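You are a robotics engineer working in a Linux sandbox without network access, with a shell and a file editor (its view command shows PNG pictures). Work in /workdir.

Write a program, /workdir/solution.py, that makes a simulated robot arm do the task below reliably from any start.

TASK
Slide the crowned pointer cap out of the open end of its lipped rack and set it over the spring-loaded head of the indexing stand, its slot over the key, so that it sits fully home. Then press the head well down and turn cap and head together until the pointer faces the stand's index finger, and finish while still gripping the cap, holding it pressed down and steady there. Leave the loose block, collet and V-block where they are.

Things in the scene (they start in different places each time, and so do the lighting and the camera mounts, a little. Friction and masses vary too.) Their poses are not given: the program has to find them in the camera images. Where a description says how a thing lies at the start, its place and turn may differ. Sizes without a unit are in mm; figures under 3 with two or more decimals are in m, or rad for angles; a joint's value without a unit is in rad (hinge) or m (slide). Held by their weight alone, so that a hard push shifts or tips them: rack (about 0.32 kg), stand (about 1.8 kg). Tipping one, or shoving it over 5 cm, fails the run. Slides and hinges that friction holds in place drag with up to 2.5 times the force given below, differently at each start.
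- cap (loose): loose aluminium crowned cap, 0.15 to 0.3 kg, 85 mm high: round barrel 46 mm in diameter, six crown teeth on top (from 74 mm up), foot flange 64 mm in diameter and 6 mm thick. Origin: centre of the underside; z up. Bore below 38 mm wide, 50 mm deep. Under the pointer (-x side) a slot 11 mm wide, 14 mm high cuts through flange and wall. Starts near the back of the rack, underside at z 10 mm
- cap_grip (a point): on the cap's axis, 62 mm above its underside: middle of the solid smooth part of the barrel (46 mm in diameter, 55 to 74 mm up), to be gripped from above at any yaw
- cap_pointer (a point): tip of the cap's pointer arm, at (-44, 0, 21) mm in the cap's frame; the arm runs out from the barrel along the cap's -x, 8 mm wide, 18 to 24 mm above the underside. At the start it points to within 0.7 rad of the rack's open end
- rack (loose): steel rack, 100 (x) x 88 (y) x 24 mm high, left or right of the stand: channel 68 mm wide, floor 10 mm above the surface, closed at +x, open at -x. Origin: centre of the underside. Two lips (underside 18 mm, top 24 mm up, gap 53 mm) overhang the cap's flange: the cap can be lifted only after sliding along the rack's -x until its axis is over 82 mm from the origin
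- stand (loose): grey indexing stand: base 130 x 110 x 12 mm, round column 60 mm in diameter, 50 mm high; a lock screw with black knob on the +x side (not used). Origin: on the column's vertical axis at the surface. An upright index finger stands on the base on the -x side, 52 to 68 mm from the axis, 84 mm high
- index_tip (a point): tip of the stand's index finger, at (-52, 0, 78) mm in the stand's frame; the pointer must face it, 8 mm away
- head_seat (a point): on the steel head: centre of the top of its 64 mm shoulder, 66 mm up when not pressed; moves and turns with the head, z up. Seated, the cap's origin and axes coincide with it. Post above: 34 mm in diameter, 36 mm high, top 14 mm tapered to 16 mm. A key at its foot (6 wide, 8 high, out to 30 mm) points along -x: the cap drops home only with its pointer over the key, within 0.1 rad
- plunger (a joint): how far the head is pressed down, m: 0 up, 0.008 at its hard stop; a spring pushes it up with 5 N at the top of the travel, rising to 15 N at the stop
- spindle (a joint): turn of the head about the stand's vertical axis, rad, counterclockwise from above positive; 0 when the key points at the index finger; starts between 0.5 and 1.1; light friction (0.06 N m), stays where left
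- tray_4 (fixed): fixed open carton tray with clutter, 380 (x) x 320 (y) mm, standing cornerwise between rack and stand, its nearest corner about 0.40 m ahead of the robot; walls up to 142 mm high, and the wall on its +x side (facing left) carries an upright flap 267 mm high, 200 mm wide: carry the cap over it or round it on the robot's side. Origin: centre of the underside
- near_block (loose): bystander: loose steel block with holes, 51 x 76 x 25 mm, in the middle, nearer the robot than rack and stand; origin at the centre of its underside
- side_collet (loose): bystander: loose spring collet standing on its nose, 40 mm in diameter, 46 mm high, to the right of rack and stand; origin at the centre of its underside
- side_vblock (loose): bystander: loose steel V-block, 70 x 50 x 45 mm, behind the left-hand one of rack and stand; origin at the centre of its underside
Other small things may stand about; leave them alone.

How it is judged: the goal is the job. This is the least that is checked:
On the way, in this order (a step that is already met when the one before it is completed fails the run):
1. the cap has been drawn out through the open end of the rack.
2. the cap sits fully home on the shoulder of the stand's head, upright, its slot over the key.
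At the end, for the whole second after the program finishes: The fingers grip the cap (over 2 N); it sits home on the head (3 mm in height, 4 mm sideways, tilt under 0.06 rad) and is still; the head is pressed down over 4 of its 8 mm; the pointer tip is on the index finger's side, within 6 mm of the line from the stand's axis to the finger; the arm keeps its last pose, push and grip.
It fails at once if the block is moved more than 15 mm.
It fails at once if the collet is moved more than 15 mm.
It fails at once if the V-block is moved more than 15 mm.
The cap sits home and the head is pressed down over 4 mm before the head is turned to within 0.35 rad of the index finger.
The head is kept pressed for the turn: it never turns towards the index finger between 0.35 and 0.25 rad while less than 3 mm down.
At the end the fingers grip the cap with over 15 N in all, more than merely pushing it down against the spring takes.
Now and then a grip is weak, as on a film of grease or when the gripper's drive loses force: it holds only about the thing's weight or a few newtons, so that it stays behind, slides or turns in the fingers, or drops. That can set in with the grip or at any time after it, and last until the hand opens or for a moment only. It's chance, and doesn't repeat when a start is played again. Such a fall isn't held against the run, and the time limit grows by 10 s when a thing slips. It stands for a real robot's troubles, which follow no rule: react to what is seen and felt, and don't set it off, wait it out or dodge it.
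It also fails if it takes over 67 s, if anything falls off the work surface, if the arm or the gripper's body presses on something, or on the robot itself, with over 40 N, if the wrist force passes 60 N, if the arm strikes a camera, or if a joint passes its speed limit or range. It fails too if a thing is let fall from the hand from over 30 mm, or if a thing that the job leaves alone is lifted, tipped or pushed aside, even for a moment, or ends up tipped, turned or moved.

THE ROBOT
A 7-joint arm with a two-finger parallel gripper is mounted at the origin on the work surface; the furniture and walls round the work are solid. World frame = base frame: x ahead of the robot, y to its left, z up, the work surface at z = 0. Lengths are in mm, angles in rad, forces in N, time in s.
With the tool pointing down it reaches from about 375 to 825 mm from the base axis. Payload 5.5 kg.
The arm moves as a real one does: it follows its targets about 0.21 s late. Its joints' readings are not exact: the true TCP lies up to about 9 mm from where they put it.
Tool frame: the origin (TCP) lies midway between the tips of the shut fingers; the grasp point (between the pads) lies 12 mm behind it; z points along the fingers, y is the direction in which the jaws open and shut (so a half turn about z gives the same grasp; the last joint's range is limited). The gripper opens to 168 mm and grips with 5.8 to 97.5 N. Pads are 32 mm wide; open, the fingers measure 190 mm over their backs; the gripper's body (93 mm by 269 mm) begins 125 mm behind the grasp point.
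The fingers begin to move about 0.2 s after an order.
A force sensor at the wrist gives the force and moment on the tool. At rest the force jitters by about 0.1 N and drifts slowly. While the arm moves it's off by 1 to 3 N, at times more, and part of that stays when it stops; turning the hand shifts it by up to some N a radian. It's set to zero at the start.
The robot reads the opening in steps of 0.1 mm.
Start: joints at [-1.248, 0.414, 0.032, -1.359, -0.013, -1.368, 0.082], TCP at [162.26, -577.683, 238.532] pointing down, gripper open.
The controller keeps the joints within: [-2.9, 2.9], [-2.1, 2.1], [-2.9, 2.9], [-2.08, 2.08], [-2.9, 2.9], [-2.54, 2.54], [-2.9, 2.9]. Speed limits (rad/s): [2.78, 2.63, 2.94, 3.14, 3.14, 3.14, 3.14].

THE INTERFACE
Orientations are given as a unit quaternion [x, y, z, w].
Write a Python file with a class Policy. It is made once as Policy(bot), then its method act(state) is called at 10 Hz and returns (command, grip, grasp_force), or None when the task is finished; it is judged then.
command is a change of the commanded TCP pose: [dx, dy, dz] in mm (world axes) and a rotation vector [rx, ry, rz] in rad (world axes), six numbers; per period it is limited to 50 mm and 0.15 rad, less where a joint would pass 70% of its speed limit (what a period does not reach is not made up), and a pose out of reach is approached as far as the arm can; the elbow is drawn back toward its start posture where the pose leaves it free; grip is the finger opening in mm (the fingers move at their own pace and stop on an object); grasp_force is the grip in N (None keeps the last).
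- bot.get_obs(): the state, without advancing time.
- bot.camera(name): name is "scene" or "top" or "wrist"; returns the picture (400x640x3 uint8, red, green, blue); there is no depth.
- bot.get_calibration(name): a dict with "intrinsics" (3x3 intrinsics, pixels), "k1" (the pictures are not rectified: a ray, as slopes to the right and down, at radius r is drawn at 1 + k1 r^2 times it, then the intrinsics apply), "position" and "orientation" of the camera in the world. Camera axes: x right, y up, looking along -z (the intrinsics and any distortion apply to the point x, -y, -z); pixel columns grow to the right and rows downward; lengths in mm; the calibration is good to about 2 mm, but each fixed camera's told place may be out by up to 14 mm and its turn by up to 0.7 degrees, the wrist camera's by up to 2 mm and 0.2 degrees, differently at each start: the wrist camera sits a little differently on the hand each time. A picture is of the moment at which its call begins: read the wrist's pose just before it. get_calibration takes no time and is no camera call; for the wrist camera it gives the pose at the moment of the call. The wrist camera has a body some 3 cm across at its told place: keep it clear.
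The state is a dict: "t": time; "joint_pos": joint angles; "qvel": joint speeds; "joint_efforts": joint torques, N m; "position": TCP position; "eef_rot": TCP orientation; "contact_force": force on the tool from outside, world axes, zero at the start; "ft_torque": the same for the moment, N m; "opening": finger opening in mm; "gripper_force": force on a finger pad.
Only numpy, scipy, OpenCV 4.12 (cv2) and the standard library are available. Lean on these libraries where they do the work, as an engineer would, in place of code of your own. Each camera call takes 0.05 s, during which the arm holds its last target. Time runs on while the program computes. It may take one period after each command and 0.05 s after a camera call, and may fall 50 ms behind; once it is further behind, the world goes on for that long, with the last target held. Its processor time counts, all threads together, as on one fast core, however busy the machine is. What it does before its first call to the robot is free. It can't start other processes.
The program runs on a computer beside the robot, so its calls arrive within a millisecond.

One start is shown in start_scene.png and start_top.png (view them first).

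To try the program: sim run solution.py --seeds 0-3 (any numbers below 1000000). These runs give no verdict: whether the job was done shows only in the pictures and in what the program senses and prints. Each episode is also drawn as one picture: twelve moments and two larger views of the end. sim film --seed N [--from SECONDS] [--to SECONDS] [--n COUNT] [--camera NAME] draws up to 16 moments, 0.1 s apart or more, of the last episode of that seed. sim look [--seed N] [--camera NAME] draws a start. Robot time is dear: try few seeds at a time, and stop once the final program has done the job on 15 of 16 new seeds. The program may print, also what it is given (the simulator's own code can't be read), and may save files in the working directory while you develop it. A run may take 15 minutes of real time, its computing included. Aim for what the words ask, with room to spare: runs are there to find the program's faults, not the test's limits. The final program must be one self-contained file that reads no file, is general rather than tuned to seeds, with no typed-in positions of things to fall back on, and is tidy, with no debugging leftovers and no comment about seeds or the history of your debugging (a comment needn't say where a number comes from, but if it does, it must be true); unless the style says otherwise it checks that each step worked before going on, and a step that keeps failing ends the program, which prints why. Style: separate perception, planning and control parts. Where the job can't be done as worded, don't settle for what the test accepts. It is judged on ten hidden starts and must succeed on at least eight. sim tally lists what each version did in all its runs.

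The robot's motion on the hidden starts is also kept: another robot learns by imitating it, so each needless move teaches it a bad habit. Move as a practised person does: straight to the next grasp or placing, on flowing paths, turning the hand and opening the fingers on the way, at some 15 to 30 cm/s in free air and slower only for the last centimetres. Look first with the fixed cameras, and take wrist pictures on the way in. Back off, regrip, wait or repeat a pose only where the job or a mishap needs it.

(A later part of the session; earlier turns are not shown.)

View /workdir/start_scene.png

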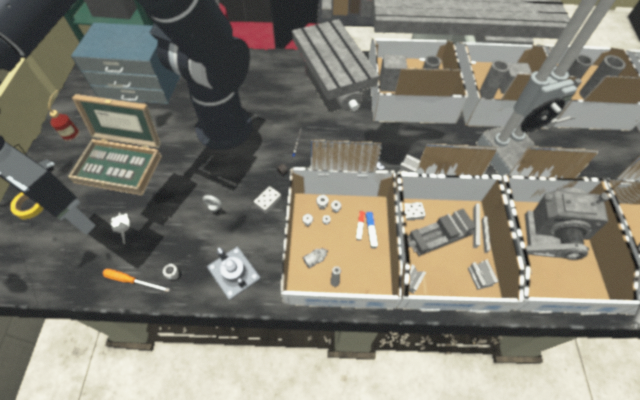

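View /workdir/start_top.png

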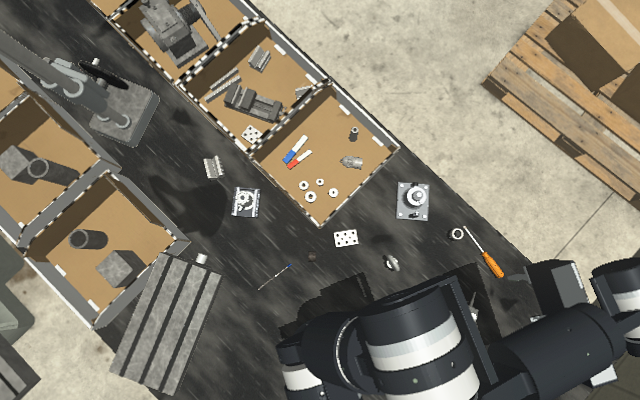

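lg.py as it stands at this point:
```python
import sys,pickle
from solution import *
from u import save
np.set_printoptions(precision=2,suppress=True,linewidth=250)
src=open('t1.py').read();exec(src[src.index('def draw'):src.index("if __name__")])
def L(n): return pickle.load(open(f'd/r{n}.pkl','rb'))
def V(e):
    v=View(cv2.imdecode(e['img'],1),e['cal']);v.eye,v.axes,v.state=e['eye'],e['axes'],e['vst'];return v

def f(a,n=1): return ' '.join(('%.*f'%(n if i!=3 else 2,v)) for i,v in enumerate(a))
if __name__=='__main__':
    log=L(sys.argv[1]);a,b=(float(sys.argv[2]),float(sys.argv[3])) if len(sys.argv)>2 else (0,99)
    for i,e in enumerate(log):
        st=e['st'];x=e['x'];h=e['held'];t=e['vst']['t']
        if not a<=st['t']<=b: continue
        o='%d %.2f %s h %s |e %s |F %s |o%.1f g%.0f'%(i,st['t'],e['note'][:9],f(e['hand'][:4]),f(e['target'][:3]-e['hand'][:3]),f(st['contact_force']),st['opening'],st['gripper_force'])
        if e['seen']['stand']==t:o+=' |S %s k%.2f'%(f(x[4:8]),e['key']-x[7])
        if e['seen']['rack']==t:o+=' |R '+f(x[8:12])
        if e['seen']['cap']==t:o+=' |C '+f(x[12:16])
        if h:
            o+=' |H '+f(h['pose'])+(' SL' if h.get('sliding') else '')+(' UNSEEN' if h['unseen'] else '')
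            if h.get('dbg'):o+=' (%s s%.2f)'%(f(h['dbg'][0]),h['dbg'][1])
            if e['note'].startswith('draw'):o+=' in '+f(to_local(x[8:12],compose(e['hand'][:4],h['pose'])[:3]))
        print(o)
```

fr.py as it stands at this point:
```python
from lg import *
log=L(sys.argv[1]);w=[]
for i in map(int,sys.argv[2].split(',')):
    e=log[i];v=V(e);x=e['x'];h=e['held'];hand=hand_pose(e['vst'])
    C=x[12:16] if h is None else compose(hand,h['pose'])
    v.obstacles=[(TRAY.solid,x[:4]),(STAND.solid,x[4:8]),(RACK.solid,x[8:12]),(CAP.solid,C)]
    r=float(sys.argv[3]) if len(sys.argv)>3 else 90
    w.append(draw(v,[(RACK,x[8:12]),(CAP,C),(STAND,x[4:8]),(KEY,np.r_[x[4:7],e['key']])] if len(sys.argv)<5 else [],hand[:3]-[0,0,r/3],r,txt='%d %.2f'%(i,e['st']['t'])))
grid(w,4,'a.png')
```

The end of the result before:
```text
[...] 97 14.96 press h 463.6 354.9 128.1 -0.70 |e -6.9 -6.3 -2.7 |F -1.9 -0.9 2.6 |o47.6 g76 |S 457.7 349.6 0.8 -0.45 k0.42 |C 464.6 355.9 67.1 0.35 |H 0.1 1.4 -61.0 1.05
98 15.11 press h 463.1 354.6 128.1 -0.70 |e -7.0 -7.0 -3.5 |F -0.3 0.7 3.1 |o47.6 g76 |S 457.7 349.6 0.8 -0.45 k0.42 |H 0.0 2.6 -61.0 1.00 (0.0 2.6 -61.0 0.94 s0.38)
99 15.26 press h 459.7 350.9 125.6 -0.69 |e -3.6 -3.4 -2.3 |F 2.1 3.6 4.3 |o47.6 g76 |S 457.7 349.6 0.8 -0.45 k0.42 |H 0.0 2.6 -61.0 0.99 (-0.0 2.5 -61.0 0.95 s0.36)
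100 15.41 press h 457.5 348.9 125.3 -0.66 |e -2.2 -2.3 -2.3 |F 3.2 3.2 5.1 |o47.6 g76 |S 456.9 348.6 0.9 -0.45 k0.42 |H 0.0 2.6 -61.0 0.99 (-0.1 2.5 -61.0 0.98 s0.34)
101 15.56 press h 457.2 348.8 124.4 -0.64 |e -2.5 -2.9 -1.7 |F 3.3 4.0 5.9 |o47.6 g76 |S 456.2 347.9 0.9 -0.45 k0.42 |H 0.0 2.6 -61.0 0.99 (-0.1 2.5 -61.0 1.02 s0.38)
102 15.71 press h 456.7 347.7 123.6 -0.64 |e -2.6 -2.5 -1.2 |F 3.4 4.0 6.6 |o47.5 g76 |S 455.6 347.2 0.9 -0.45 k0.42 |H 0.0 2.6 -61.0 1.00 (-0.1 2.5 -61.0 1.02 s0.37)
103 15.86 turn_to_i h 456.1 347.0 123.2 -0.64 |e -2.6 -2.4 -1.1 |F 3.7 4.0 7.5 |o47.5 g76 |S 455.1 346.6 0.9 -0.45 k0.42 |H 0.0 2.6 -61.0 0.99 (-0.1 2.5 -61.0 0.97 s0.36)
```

```bash
cd /workdir; python3 lg.py 33453 5.5 7.2; python3 lg.py 33453 14 16; python3 fr.py 33453 36,38,40,42,44,50,64,73 80; cp a.png b.png; python3 fr.py 31146 46,48,50,52,54,55,56,60,78,80,90,110 130
```

View /workdir/b.png

View /workdir/a.png

```text
35 5.52 seat/foll h 487.0 288.2 73.6 -1.20 |e -0.1 0.3 -0.2 |F 0.3 -0.4 -3.6 |o45.0 g80 |H -0.2 2.8 -62.9 0.83
36 5.67 seat/foll h 487.0 288.3 73.6 -1.20 |e -0.1 0.2 5.9 |F -0.0 -0.4 -0.2 |o44.9 g80 |H -14.5 0.1 -62.9 0.89 (-14.5 0.1 -62.9 0.95 s0.59)
37 5.82 seat/foll h 487.6 289.0 74.3 -1.20 |e -0.8 -0.4 21.9 |F 0.0 -0.6 -2.0 |o44.9 g80 |H -14.5 0.1 -62.9 0.90 (-14.6 0.1 -62.9 0.95 s0.54)
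38 5.97 seat/foll h 486.0 288.1 77.9 -1.20 |e 0.2 -0.6 48.1 |F 0.3 -0.8 -8.2 |o44.9 g80 |H -14.5 0.1 -62.9 0.91 (-14.6 0.1 -62.9 0.95 s0.58)
39 6.12 seat/foll h 485.6 287.6 93.8 -1.20 |e -4.7 -8.9 58.6 |F -0.1 -0.4 -8.2 |o44.9 g80 |H -14.5 0.1 -62.9 0.91 (-14.6 0.2 -62.9 0.95 s0.51)
40 6.27 seat/foll h 486.3 287.0 120.7 -1.19 |e -18.8 -31.0 49.4 |F 0.7 0.2 -6.3 |o44.9 g80 |H -14.5 0.1 -62.9 0.92 (-14.7 0.1 -62.9 0.95 s0.47)
41 6.42 seat/foll h 481.1 280.9 146.6 -1.17 |e -31.5 -55.1 34.2 |F 2.1 1.7 -6.2 |o44.9 g80 |H -14.5 0.1 -62.9 0.93 (-14.5 0.1 -62.9 0.96 s0.50)
42 6.57 seat/foll h 471.6 263.5 167.6 -1.14 |e -44.0 -74.7 23.7 |F 2.9 3.2 -4.7 |o44.9 g80 |H -14.5 0.1 -62.9 0.93 (-14.4 0.0 -62.9 0.95 s0.47)
43 6.72 seat/foll h 454.6 234.1 180.7 -1.09 |e -46.2 -77.6 19.8 |F 1.6 2.6 -5.4 |o44.9 g80 |H -14.5 0.1 -62.9 0.93 (-14.4 0.0 -62.9 0.95 s0.51)
44 6.87 seat/foll h 434.7 199.1 192.0 -1.03 |e -46.7 -77.4 18.3 |F 1.0 1.0 -6.0 |o44.9 g80 |H -14.5 0.1 -62.9 0.93 (-14.5 0.0 -62.9 0.95 s0.49)
45 7.02 seat/foll h 415.3 165.3 202.2 -0.98 |e -45.9 -81.7 17.0 |F 4.0 0.9 -5.4 |o44.9 g80 |H -14.5 0.1 -62.9 0.94 (-14.4 0.0 -62.9 0.95 s0.52)
46 7.17 seat/foll h 395.7 130.2 211.8 -0.92 |e -35.7 -82.2 11.8 |F 1.4 0.4 -5.6 |o44.9 g80 |H -14.5 0.1 -62.9 0.94 (-14.4 0.1 -62.9 0.94 s0.54)
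92 14.07 seat/foll h 469.6 -306.3 132.4 -0.25 |e 1.1 -0.6 8.9 |F 5.2 -0.8 -6.1 |o45.3 g80 |S 471.5 -307.0 -1.0 -0.32 k1.01 |H -0.7 0.9 -61.0 0.94 (-0.7 0.9 -61.0 0.93 s0.61)
93 14.22 seat/foll h 469.9 -306.7 138.2 -0.25 |e 2.0 -1.3 0.4 |F 2.6 -1.1 -5.1 |o45.3 g80 |S 471.4 -307.0 -1.0 -0.32 k1.01 |H -0.7 0.9 -61.0 0.94 (-0.6 0.8 -61.0 0.94 s0.66)
94 14.37 seat/foll h 470.7 -307.2 140.6 -0.25 |e 1.1 -0.8 -4.5 |F 2.5 -1.1 -5.3 |o45.3 g80 |S 471.3 -307.0 -1.0 -0.32 k1.01 |H -0.7 0.9 -61.0 0.94 (-0.6 0.8 -61.0 0.93 s0.61)
95 14.52 seat/foll h 471.4 -307.8 140.8 -0.25 |e 0.3 -0.2 -7.2 |F 2.7 -1.2 -5.1 |o45.3 g80 |S 471.3 -307.0 -1.0 -0.32 k1.01 |H -0.7 0.9 -61.0 0.94 (-0.7 0.9 -61.0 0.94 s0.60)
96 14.67 seat/foll h 471.7 -308.2 139.6 -0.24 |e 0.0 0.1 -8.3 |F 2.1 -0.6 -4.9 |o45.3 g80 |S 471.2 -307.0 -1.0 -0.32 k1.01 |H -0.7 0.9 -61.0 0.94 (-0.7 0.9 -61.0 0.93 s0.59)
97 14.82 seat/foll h 472.8 -308.7 136.4 -0.24 |e -1.2 0.6 -7.4 |F 2.3 -1.0 -5.1 |o45.3 g80 |S 471.2 -307.1 -1.1 -0.32 k1.01 |H -0.7 0.9 -61.0 0.94 (-0.6 0.9 -61.0 0.93 s0.61)
98 14.97 seat/foll h 472.1 -308.6 132.8 -0.24 |e -0.5 0.5 -6.4 |F 2.3 -1.0 -5.5 |o45.3 g80 |S 471.1 -307.1 -1.1 -0.32 k1.01 |H -0.7 0.9 -61.0 0.94 (-0.6 0.9 -61.0 0.94 s0.61)
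99 15.12 seat/foll h 471.8 -308.5 130.1 -0.24 |e -0.3 0.4 -6.0 |F 2.7 -1.0 -5.4 |o45.3 g80 |S 471.1 -307.1 -1.1 -0.32 k1.01 |H -0.7 0.9 -61.0 0.94 (-0.6 0.9 -61.0 0.94 s0.61)
100 15.27 seat/foll h 471.7 -308.4 127.5 -0.24 |e -0.2 0.3 -5.3 |F 2.7 -1.3 -5.1 |o45.3 g80 |S 471.1 -307.1 -1.1 -0.32 k1.01 |H -0.7 0.9 -61.0 0.94 (-0.6 1.0 -61.0 0.92 s0.64)
101 15.42 seat/foll h 471.6 -308.4 125.2 -0.24 |e -0.1 0.3 -3.3 |F 2.7 -1.3 -3.5 |o45.3 g80 |S 471.1 -307.0 -1.1 -0.32 k1.01 |H -0.7 0.9 -61.0 0.94 (-0.6 0.9 -61.0 0.93 s0.59)
102 15.57 press h 471.6 -308.4 123.6 -0.24 |e -0.1 0.4 -3.2 |F 2.3 -0.8 0.1 |o45.3 g80 |S 471.1 -307.0 -1.1 -0.32 k1.01 |H -0.6 0.9 -61.0 0.93 (-0.6 0.9 -61.0 0.93 s0.61)
103 15.72 press h 471.7 -308.4 122.7 -0.24 |e -0.2 0.5 -2.8 |F 2.0 -0.7 1.6 |o45.3 g80 |S 471.1 -306.9 -1.1 -0.32 k1.01 |H -0.6 0.9 -61.0 0.93 (-0.6 1.0 -61.0 0.93 s0.61)
104 15.87 press h 471.7 -308.4 121.5 -0.24 |e -0.1 0.5 -1.8 |F 2.5 -1.0 3.0 |o45.3 g80 |S 471.1 -306.9 -1.1 -0.32 k1.01 |H -0.6 0.9 -61.0 0.93 (-0.6 0.9 -61.0 0.93 s0.61)
```

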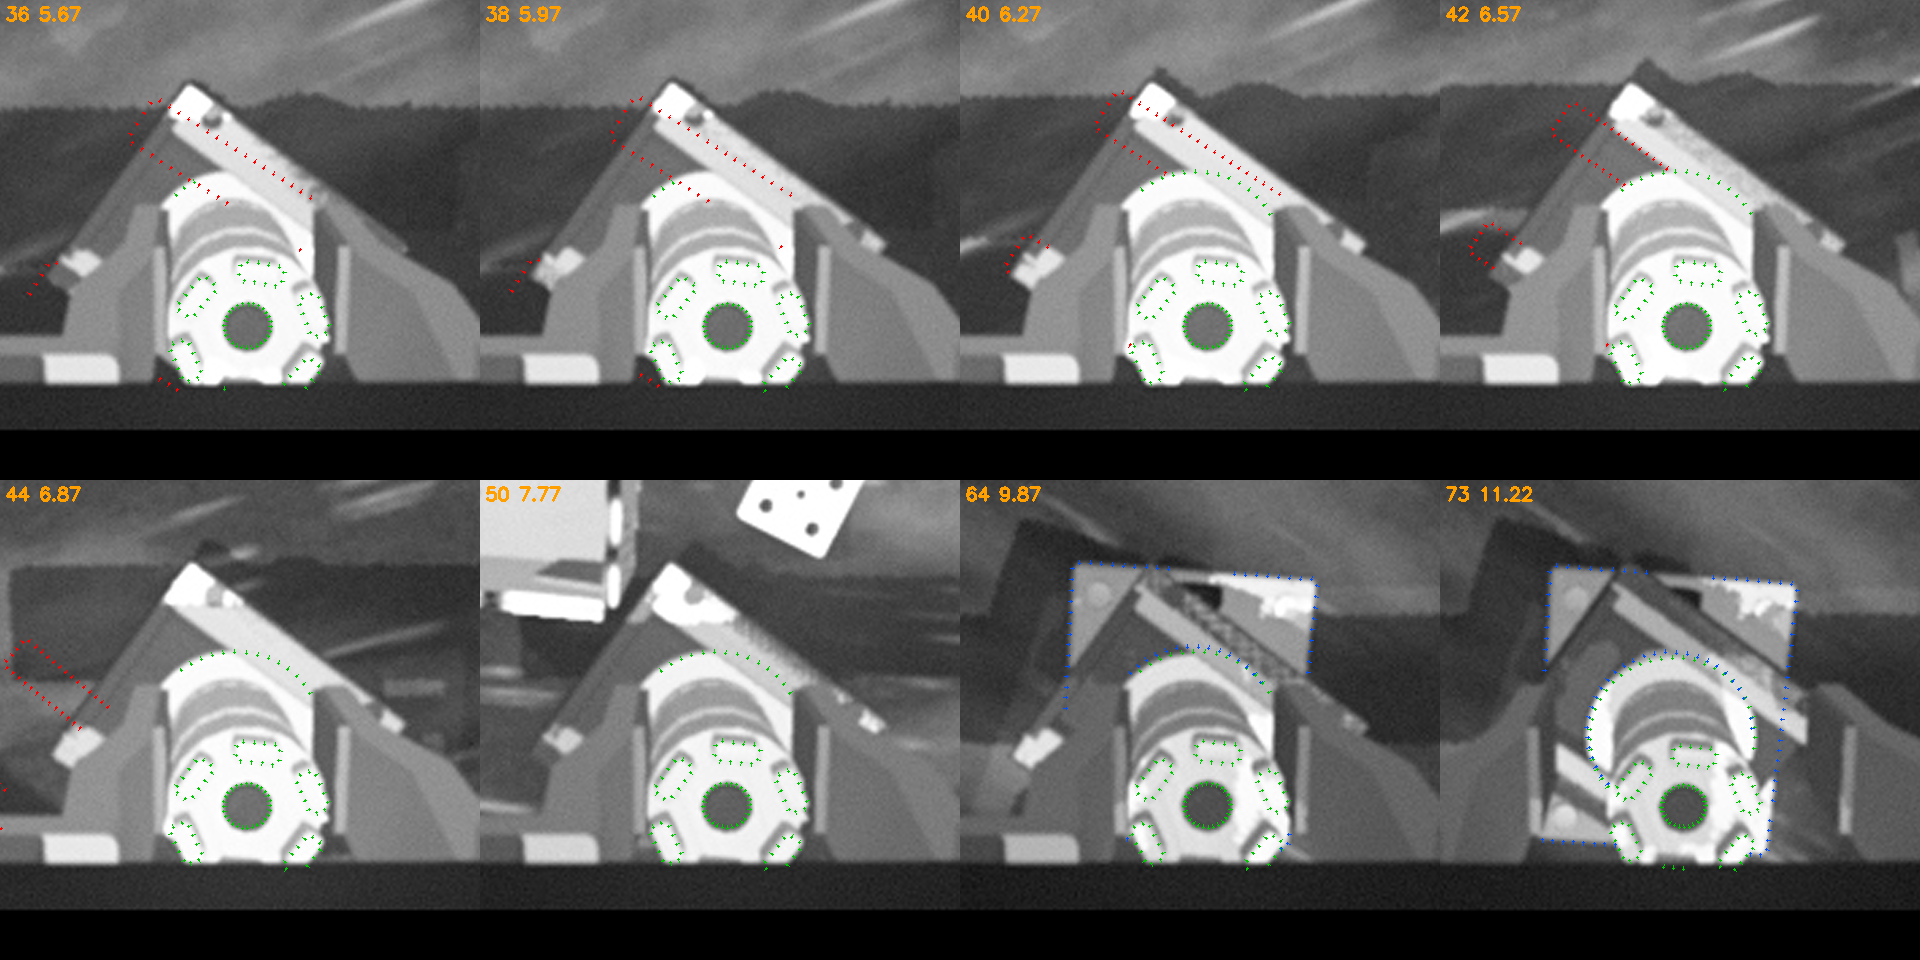

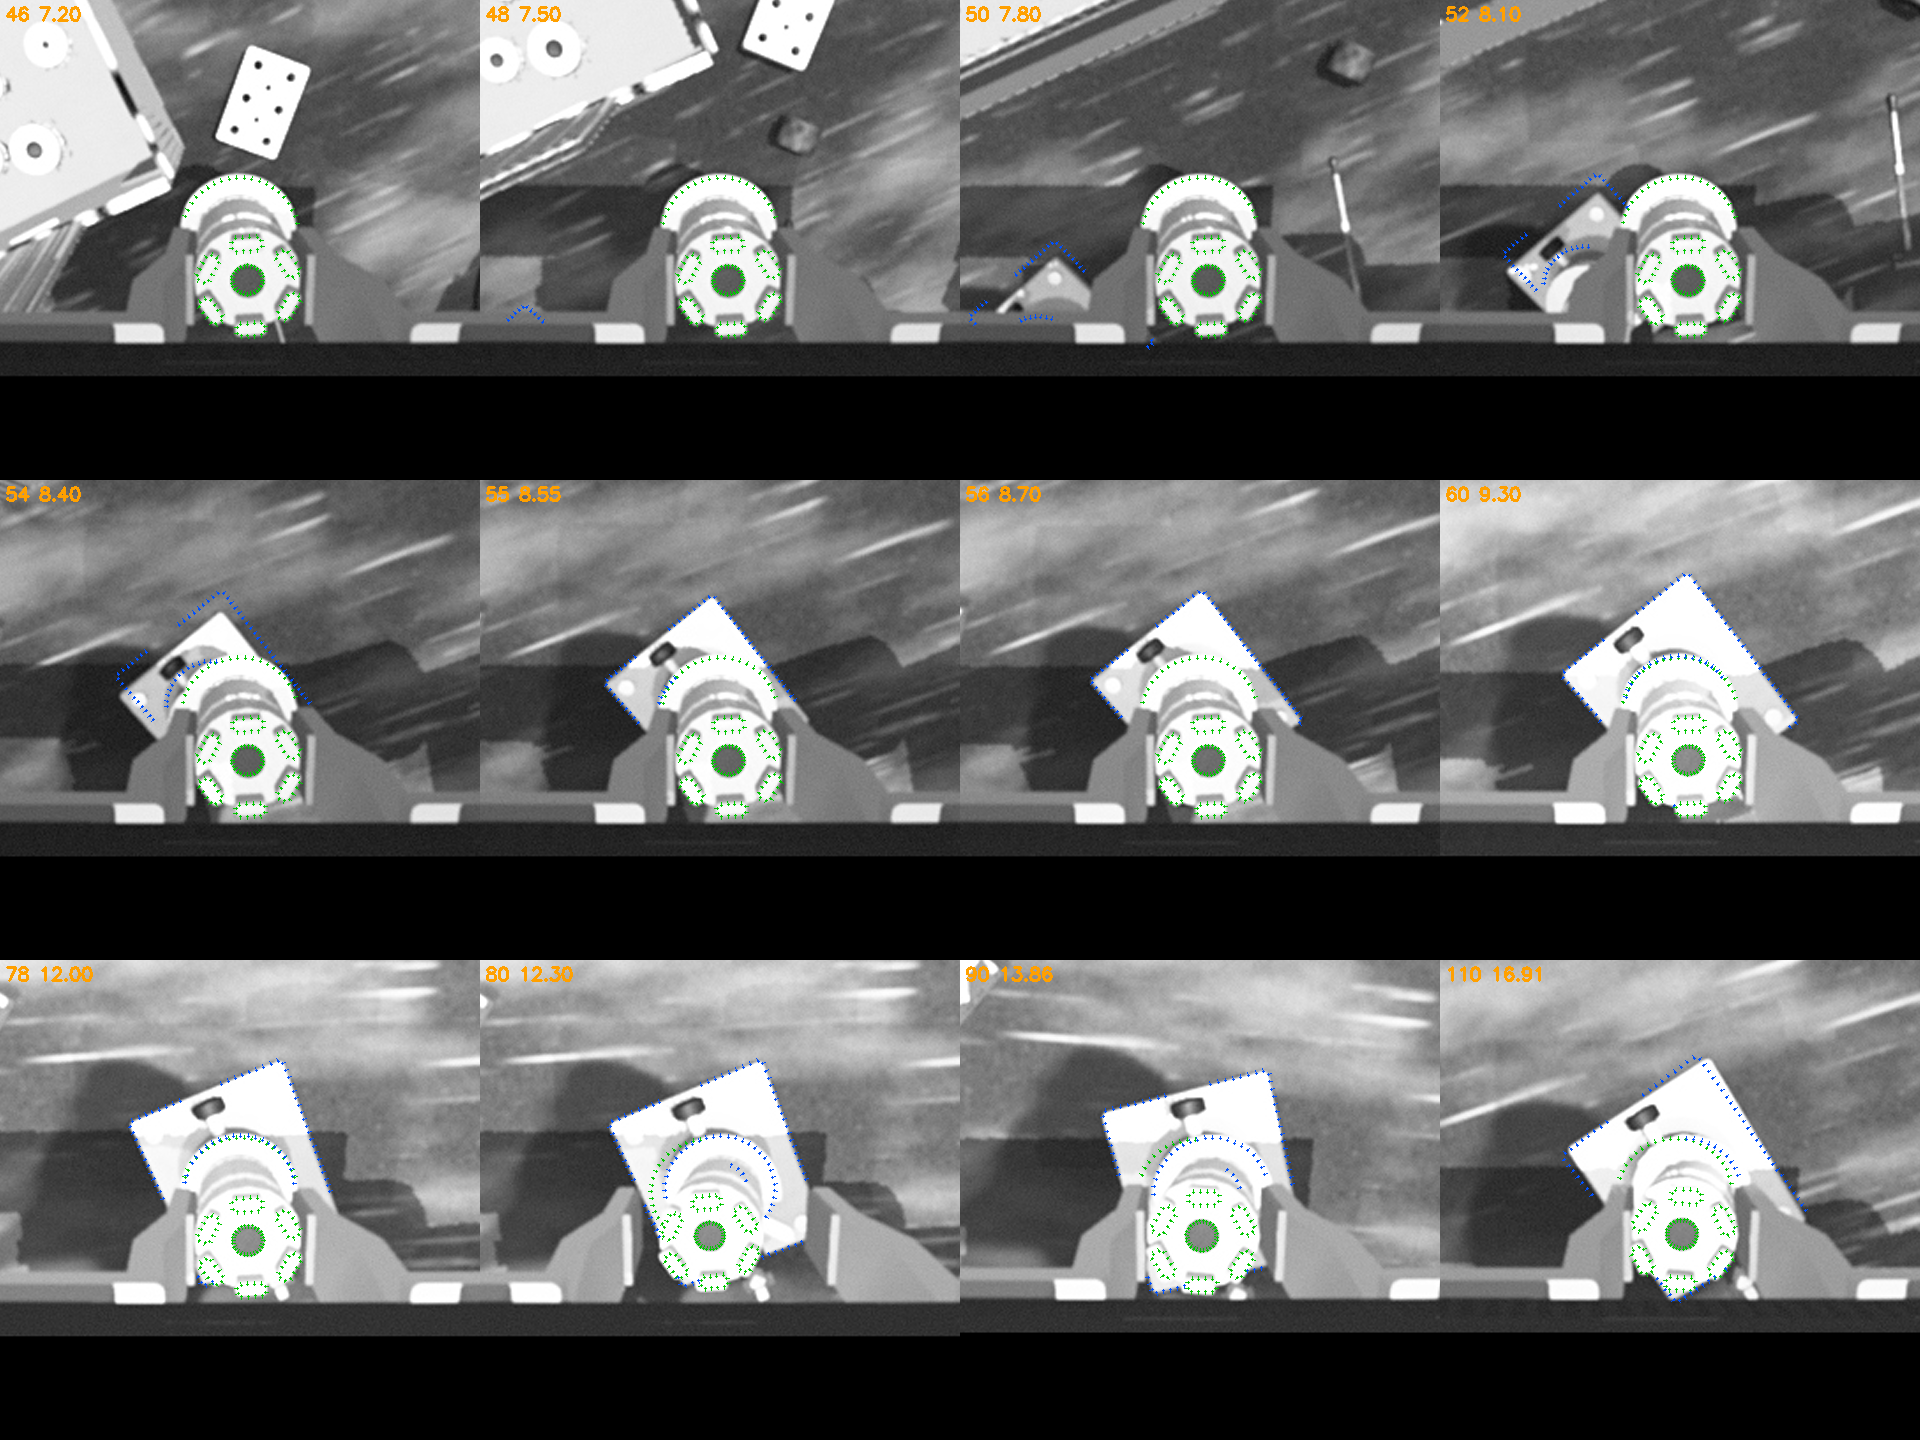

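```bash
cd /workdir; python3 lg.py 33453 1.2 5.5; python3 fr.py 33453 18,20,21,22,23,24,26,28 170
```

View /workdir/a.png

```text
7 1.32 pick/foll h 210.3 -440.5 245.4 -1.28 |e 28.8 86.8 -6.1 |F 0.8 -0.1 -0.9 |o88.0 g0 |S 465.7 -310.7 2.5 -0.31 k0.98
8 1.47 pick/foll h 221.6 -402.9 243.6 -1.28 |e 30.2 86.1 -6.0 |F 0.5 -1.2 -1.9 |o88.0 g0 |S 466.3 -310.6 3.5 -0.31 k0.98
9 1.62 pick/foll h 234.9 -362.9 241.5 -1.28 |e 30.4 85.5 -5.8 |F -1.2 -2.6 0.0 |o88.0 g0 |S 467.3 -310.2 4.1 -0.31 k0.97
10 1.77 pick/foll h 248.4 -324.8 239.8 -1.28 |e 31.4 89.6 -6.1 |F 1.0 -2.6 -0.4 |o88.0 g0 |S 468.3 -309.7 4.4 -0.31 k0.98
11 1.92 pick/foll h 262.2 -285.6 237.6 -1.27 |e 30.3 87.2 -5.7 |F 1.6 -1.9 0.5 |o88.0 g0 |S 469.4 -309.2 4.3 -0.31 k0.99
12 2.07 pick/foll h 276.5 -245.1 235.7 -1.27 |e 29.5 86.2 -5.7 |F 0.9 0.3 2.0 |o88.0 g0 |S 470.7 -308.6 4.1 -0.31 k0.99
13 2.22 pick/foll h 289.8 -207.1 234.0 -1.26 |e 30.6 90.3 -6.0 |F -0.5 -0.5 0.6 |o88.0 g0 |S 471.9 -307.9 4.0 -0.31 k1.00
14 2.37 pick/foll h 303.4 -168.3 232.1 -1.26 |e 29.0 91.2 -5.7 |F 0.5 -2.2 -0.7 |o88.0 g0 |S 473.0 -307.3 4.0 -0.31 k1.00
15 2.52 pick/foll h 317.6 -127.7 230.2 -1.25 |e 22.5 90.8 -4.8 |F -0.0 -2.0 0.9 |o88.0 g0 |S 474.1 -306.5 4.0 -0.31 k1.01
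16 2.67 pick/foll h 330.6 -86.1 228.8 -1.25 |e 12.1 87.3 -3.7 |F 0.1 -1.3 0.7 |o88.0 g0 |S 475.0 -305.7 4.0 -0.31 k1.01
17 2.82 pick/foll h 339.2 -45.0 228.5 -1.24 |e 5.8 86.7 -4.2 |F 0.2 -1.4 0.6 |o88.0 g0
18 2.97 pick/foll h 342.7 -6.7 227.9 -1.24 |e 11.4 86.4 -7.3 |F -0.4 2.7 0.2 |o88.0 g0
19 3.12 pick/foll h 344.3 30.7 225.8 -1.24 |e 29.5 86.2 -13.3 |F -1.1 -0.3 1.1 |o88.0 g0
20 3.27 pick/foll h 352.7 69.2 222.6 -1.23 |e 44.5 80.8 -19.7 |F 0.4 -1.0 0.2 |o88.0 g0
21 3.42 pick/foll h 369.8 106.0 216.3 -1.23 |e 51.3 77.0 -23.2 |F 0.9 -1.3 0.4 |o88.0 g0
22 3.57 pick/foll h 391.3 139.5 207.3 -1.22 |e 52.1 74.2 -23.5 |F 0.6 -1.3 1.0 |o88.0 g0
23 3.72 pick/foll h 414.4 172.1 197.8 -1.22 |e 52.7 74.1 -23.9 |F 1.1 -0.3 2.0 |o88.0 g0
24 3.87 pick/foll h 437.2 203.5 188.5 -1.22 |e 48.7 73.4 -25.9 |F -1.2 -0.8 -0.2 |o88.0 g0 |R 491.3 306.9 4.3 -0.21
25 4.02 pick/foll h 460.3 235.7 178.9 -1.21 |e 27.3 51.4 -32.4 |F 0.5 -1.5 -1.1 |o88.0 g0 |R 490.8 307.1 3.7 -0.20 |C 483.4 286.6 13.7 -0.35
26 4.17 pick/foll h 478.2 265.3 166.4 -1.21 |e 7.9 23.1 -38.5 |F 1.0 -1.4 1.1 |o88.0 g0 |R 491.0 308.3 3.3 -0.20
27 4.32 pick/foll h 482.9 282.6 150.3 -1.20 |e 1.6 5.1 -41.6 |F -0.6 -0.1 -2.4 |o88.0 g0 |R 491.1 308.4 3.2 -0.20
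28 4.47 pick/foll h 487.1 288.5 134.3 -1.20 |e -3.1 -1.0 -43.6 |F 0.5 0.8 0.6 |o88.0 g0 |R 491.1 308.6 3.0 -0.20
29 4.62 pick/foll h 485.5 287.0 114.1 -1.20 |e -1.9 0.5 -35.5 |F 0.5 0.3 -0.3 |o88.0 g0 |R 490.8 309.0 2.5 -0.20
30 4.77 pick/foll h 484.2 286.8 95.6 -1.20 |e -0.8 0.8 -21.8 |F 1.0 -1.3 0.8 |o88.0 g0 |R 490.5 309.3 2.0 -0.20
31 4.92 pick/foll h 483.5 286.9 82.5 -1.20 |e 3.4 1.7 -9.6 |F 0.3 0.5 -0.1 |o88.0 g0 |R 490.8 309.5 1.5 -0.20 |C 489.1 289.2 11.7 -0.36
32 5.07 pick/wait h 484.0 286.6 76.3 -1.20 |e 2.9 2.0 -3.4 |F 0.3 1.1 -0.4 |o88.0 g0 |R 490.6 309.6 1.3 -0.20
33 5.22 pick/wait h 484.4 286.0 73.2 -1.20 |e 2.5 2.5 -0.3 |F 0.7 -0.2 -0.4 |o88.0 g0 |R 490.5 309.7 1.0 -0.20
34 5.37 pick h 486.4 287.5 73.4 -1.20 |e 0.4 1.1 -0.4 |F 0.7 0.7 0.4 |o74.5 g0 |R 490.5 309.7 0.7 -0.20 |C 489.6 289.5 10.8 -0.37
```

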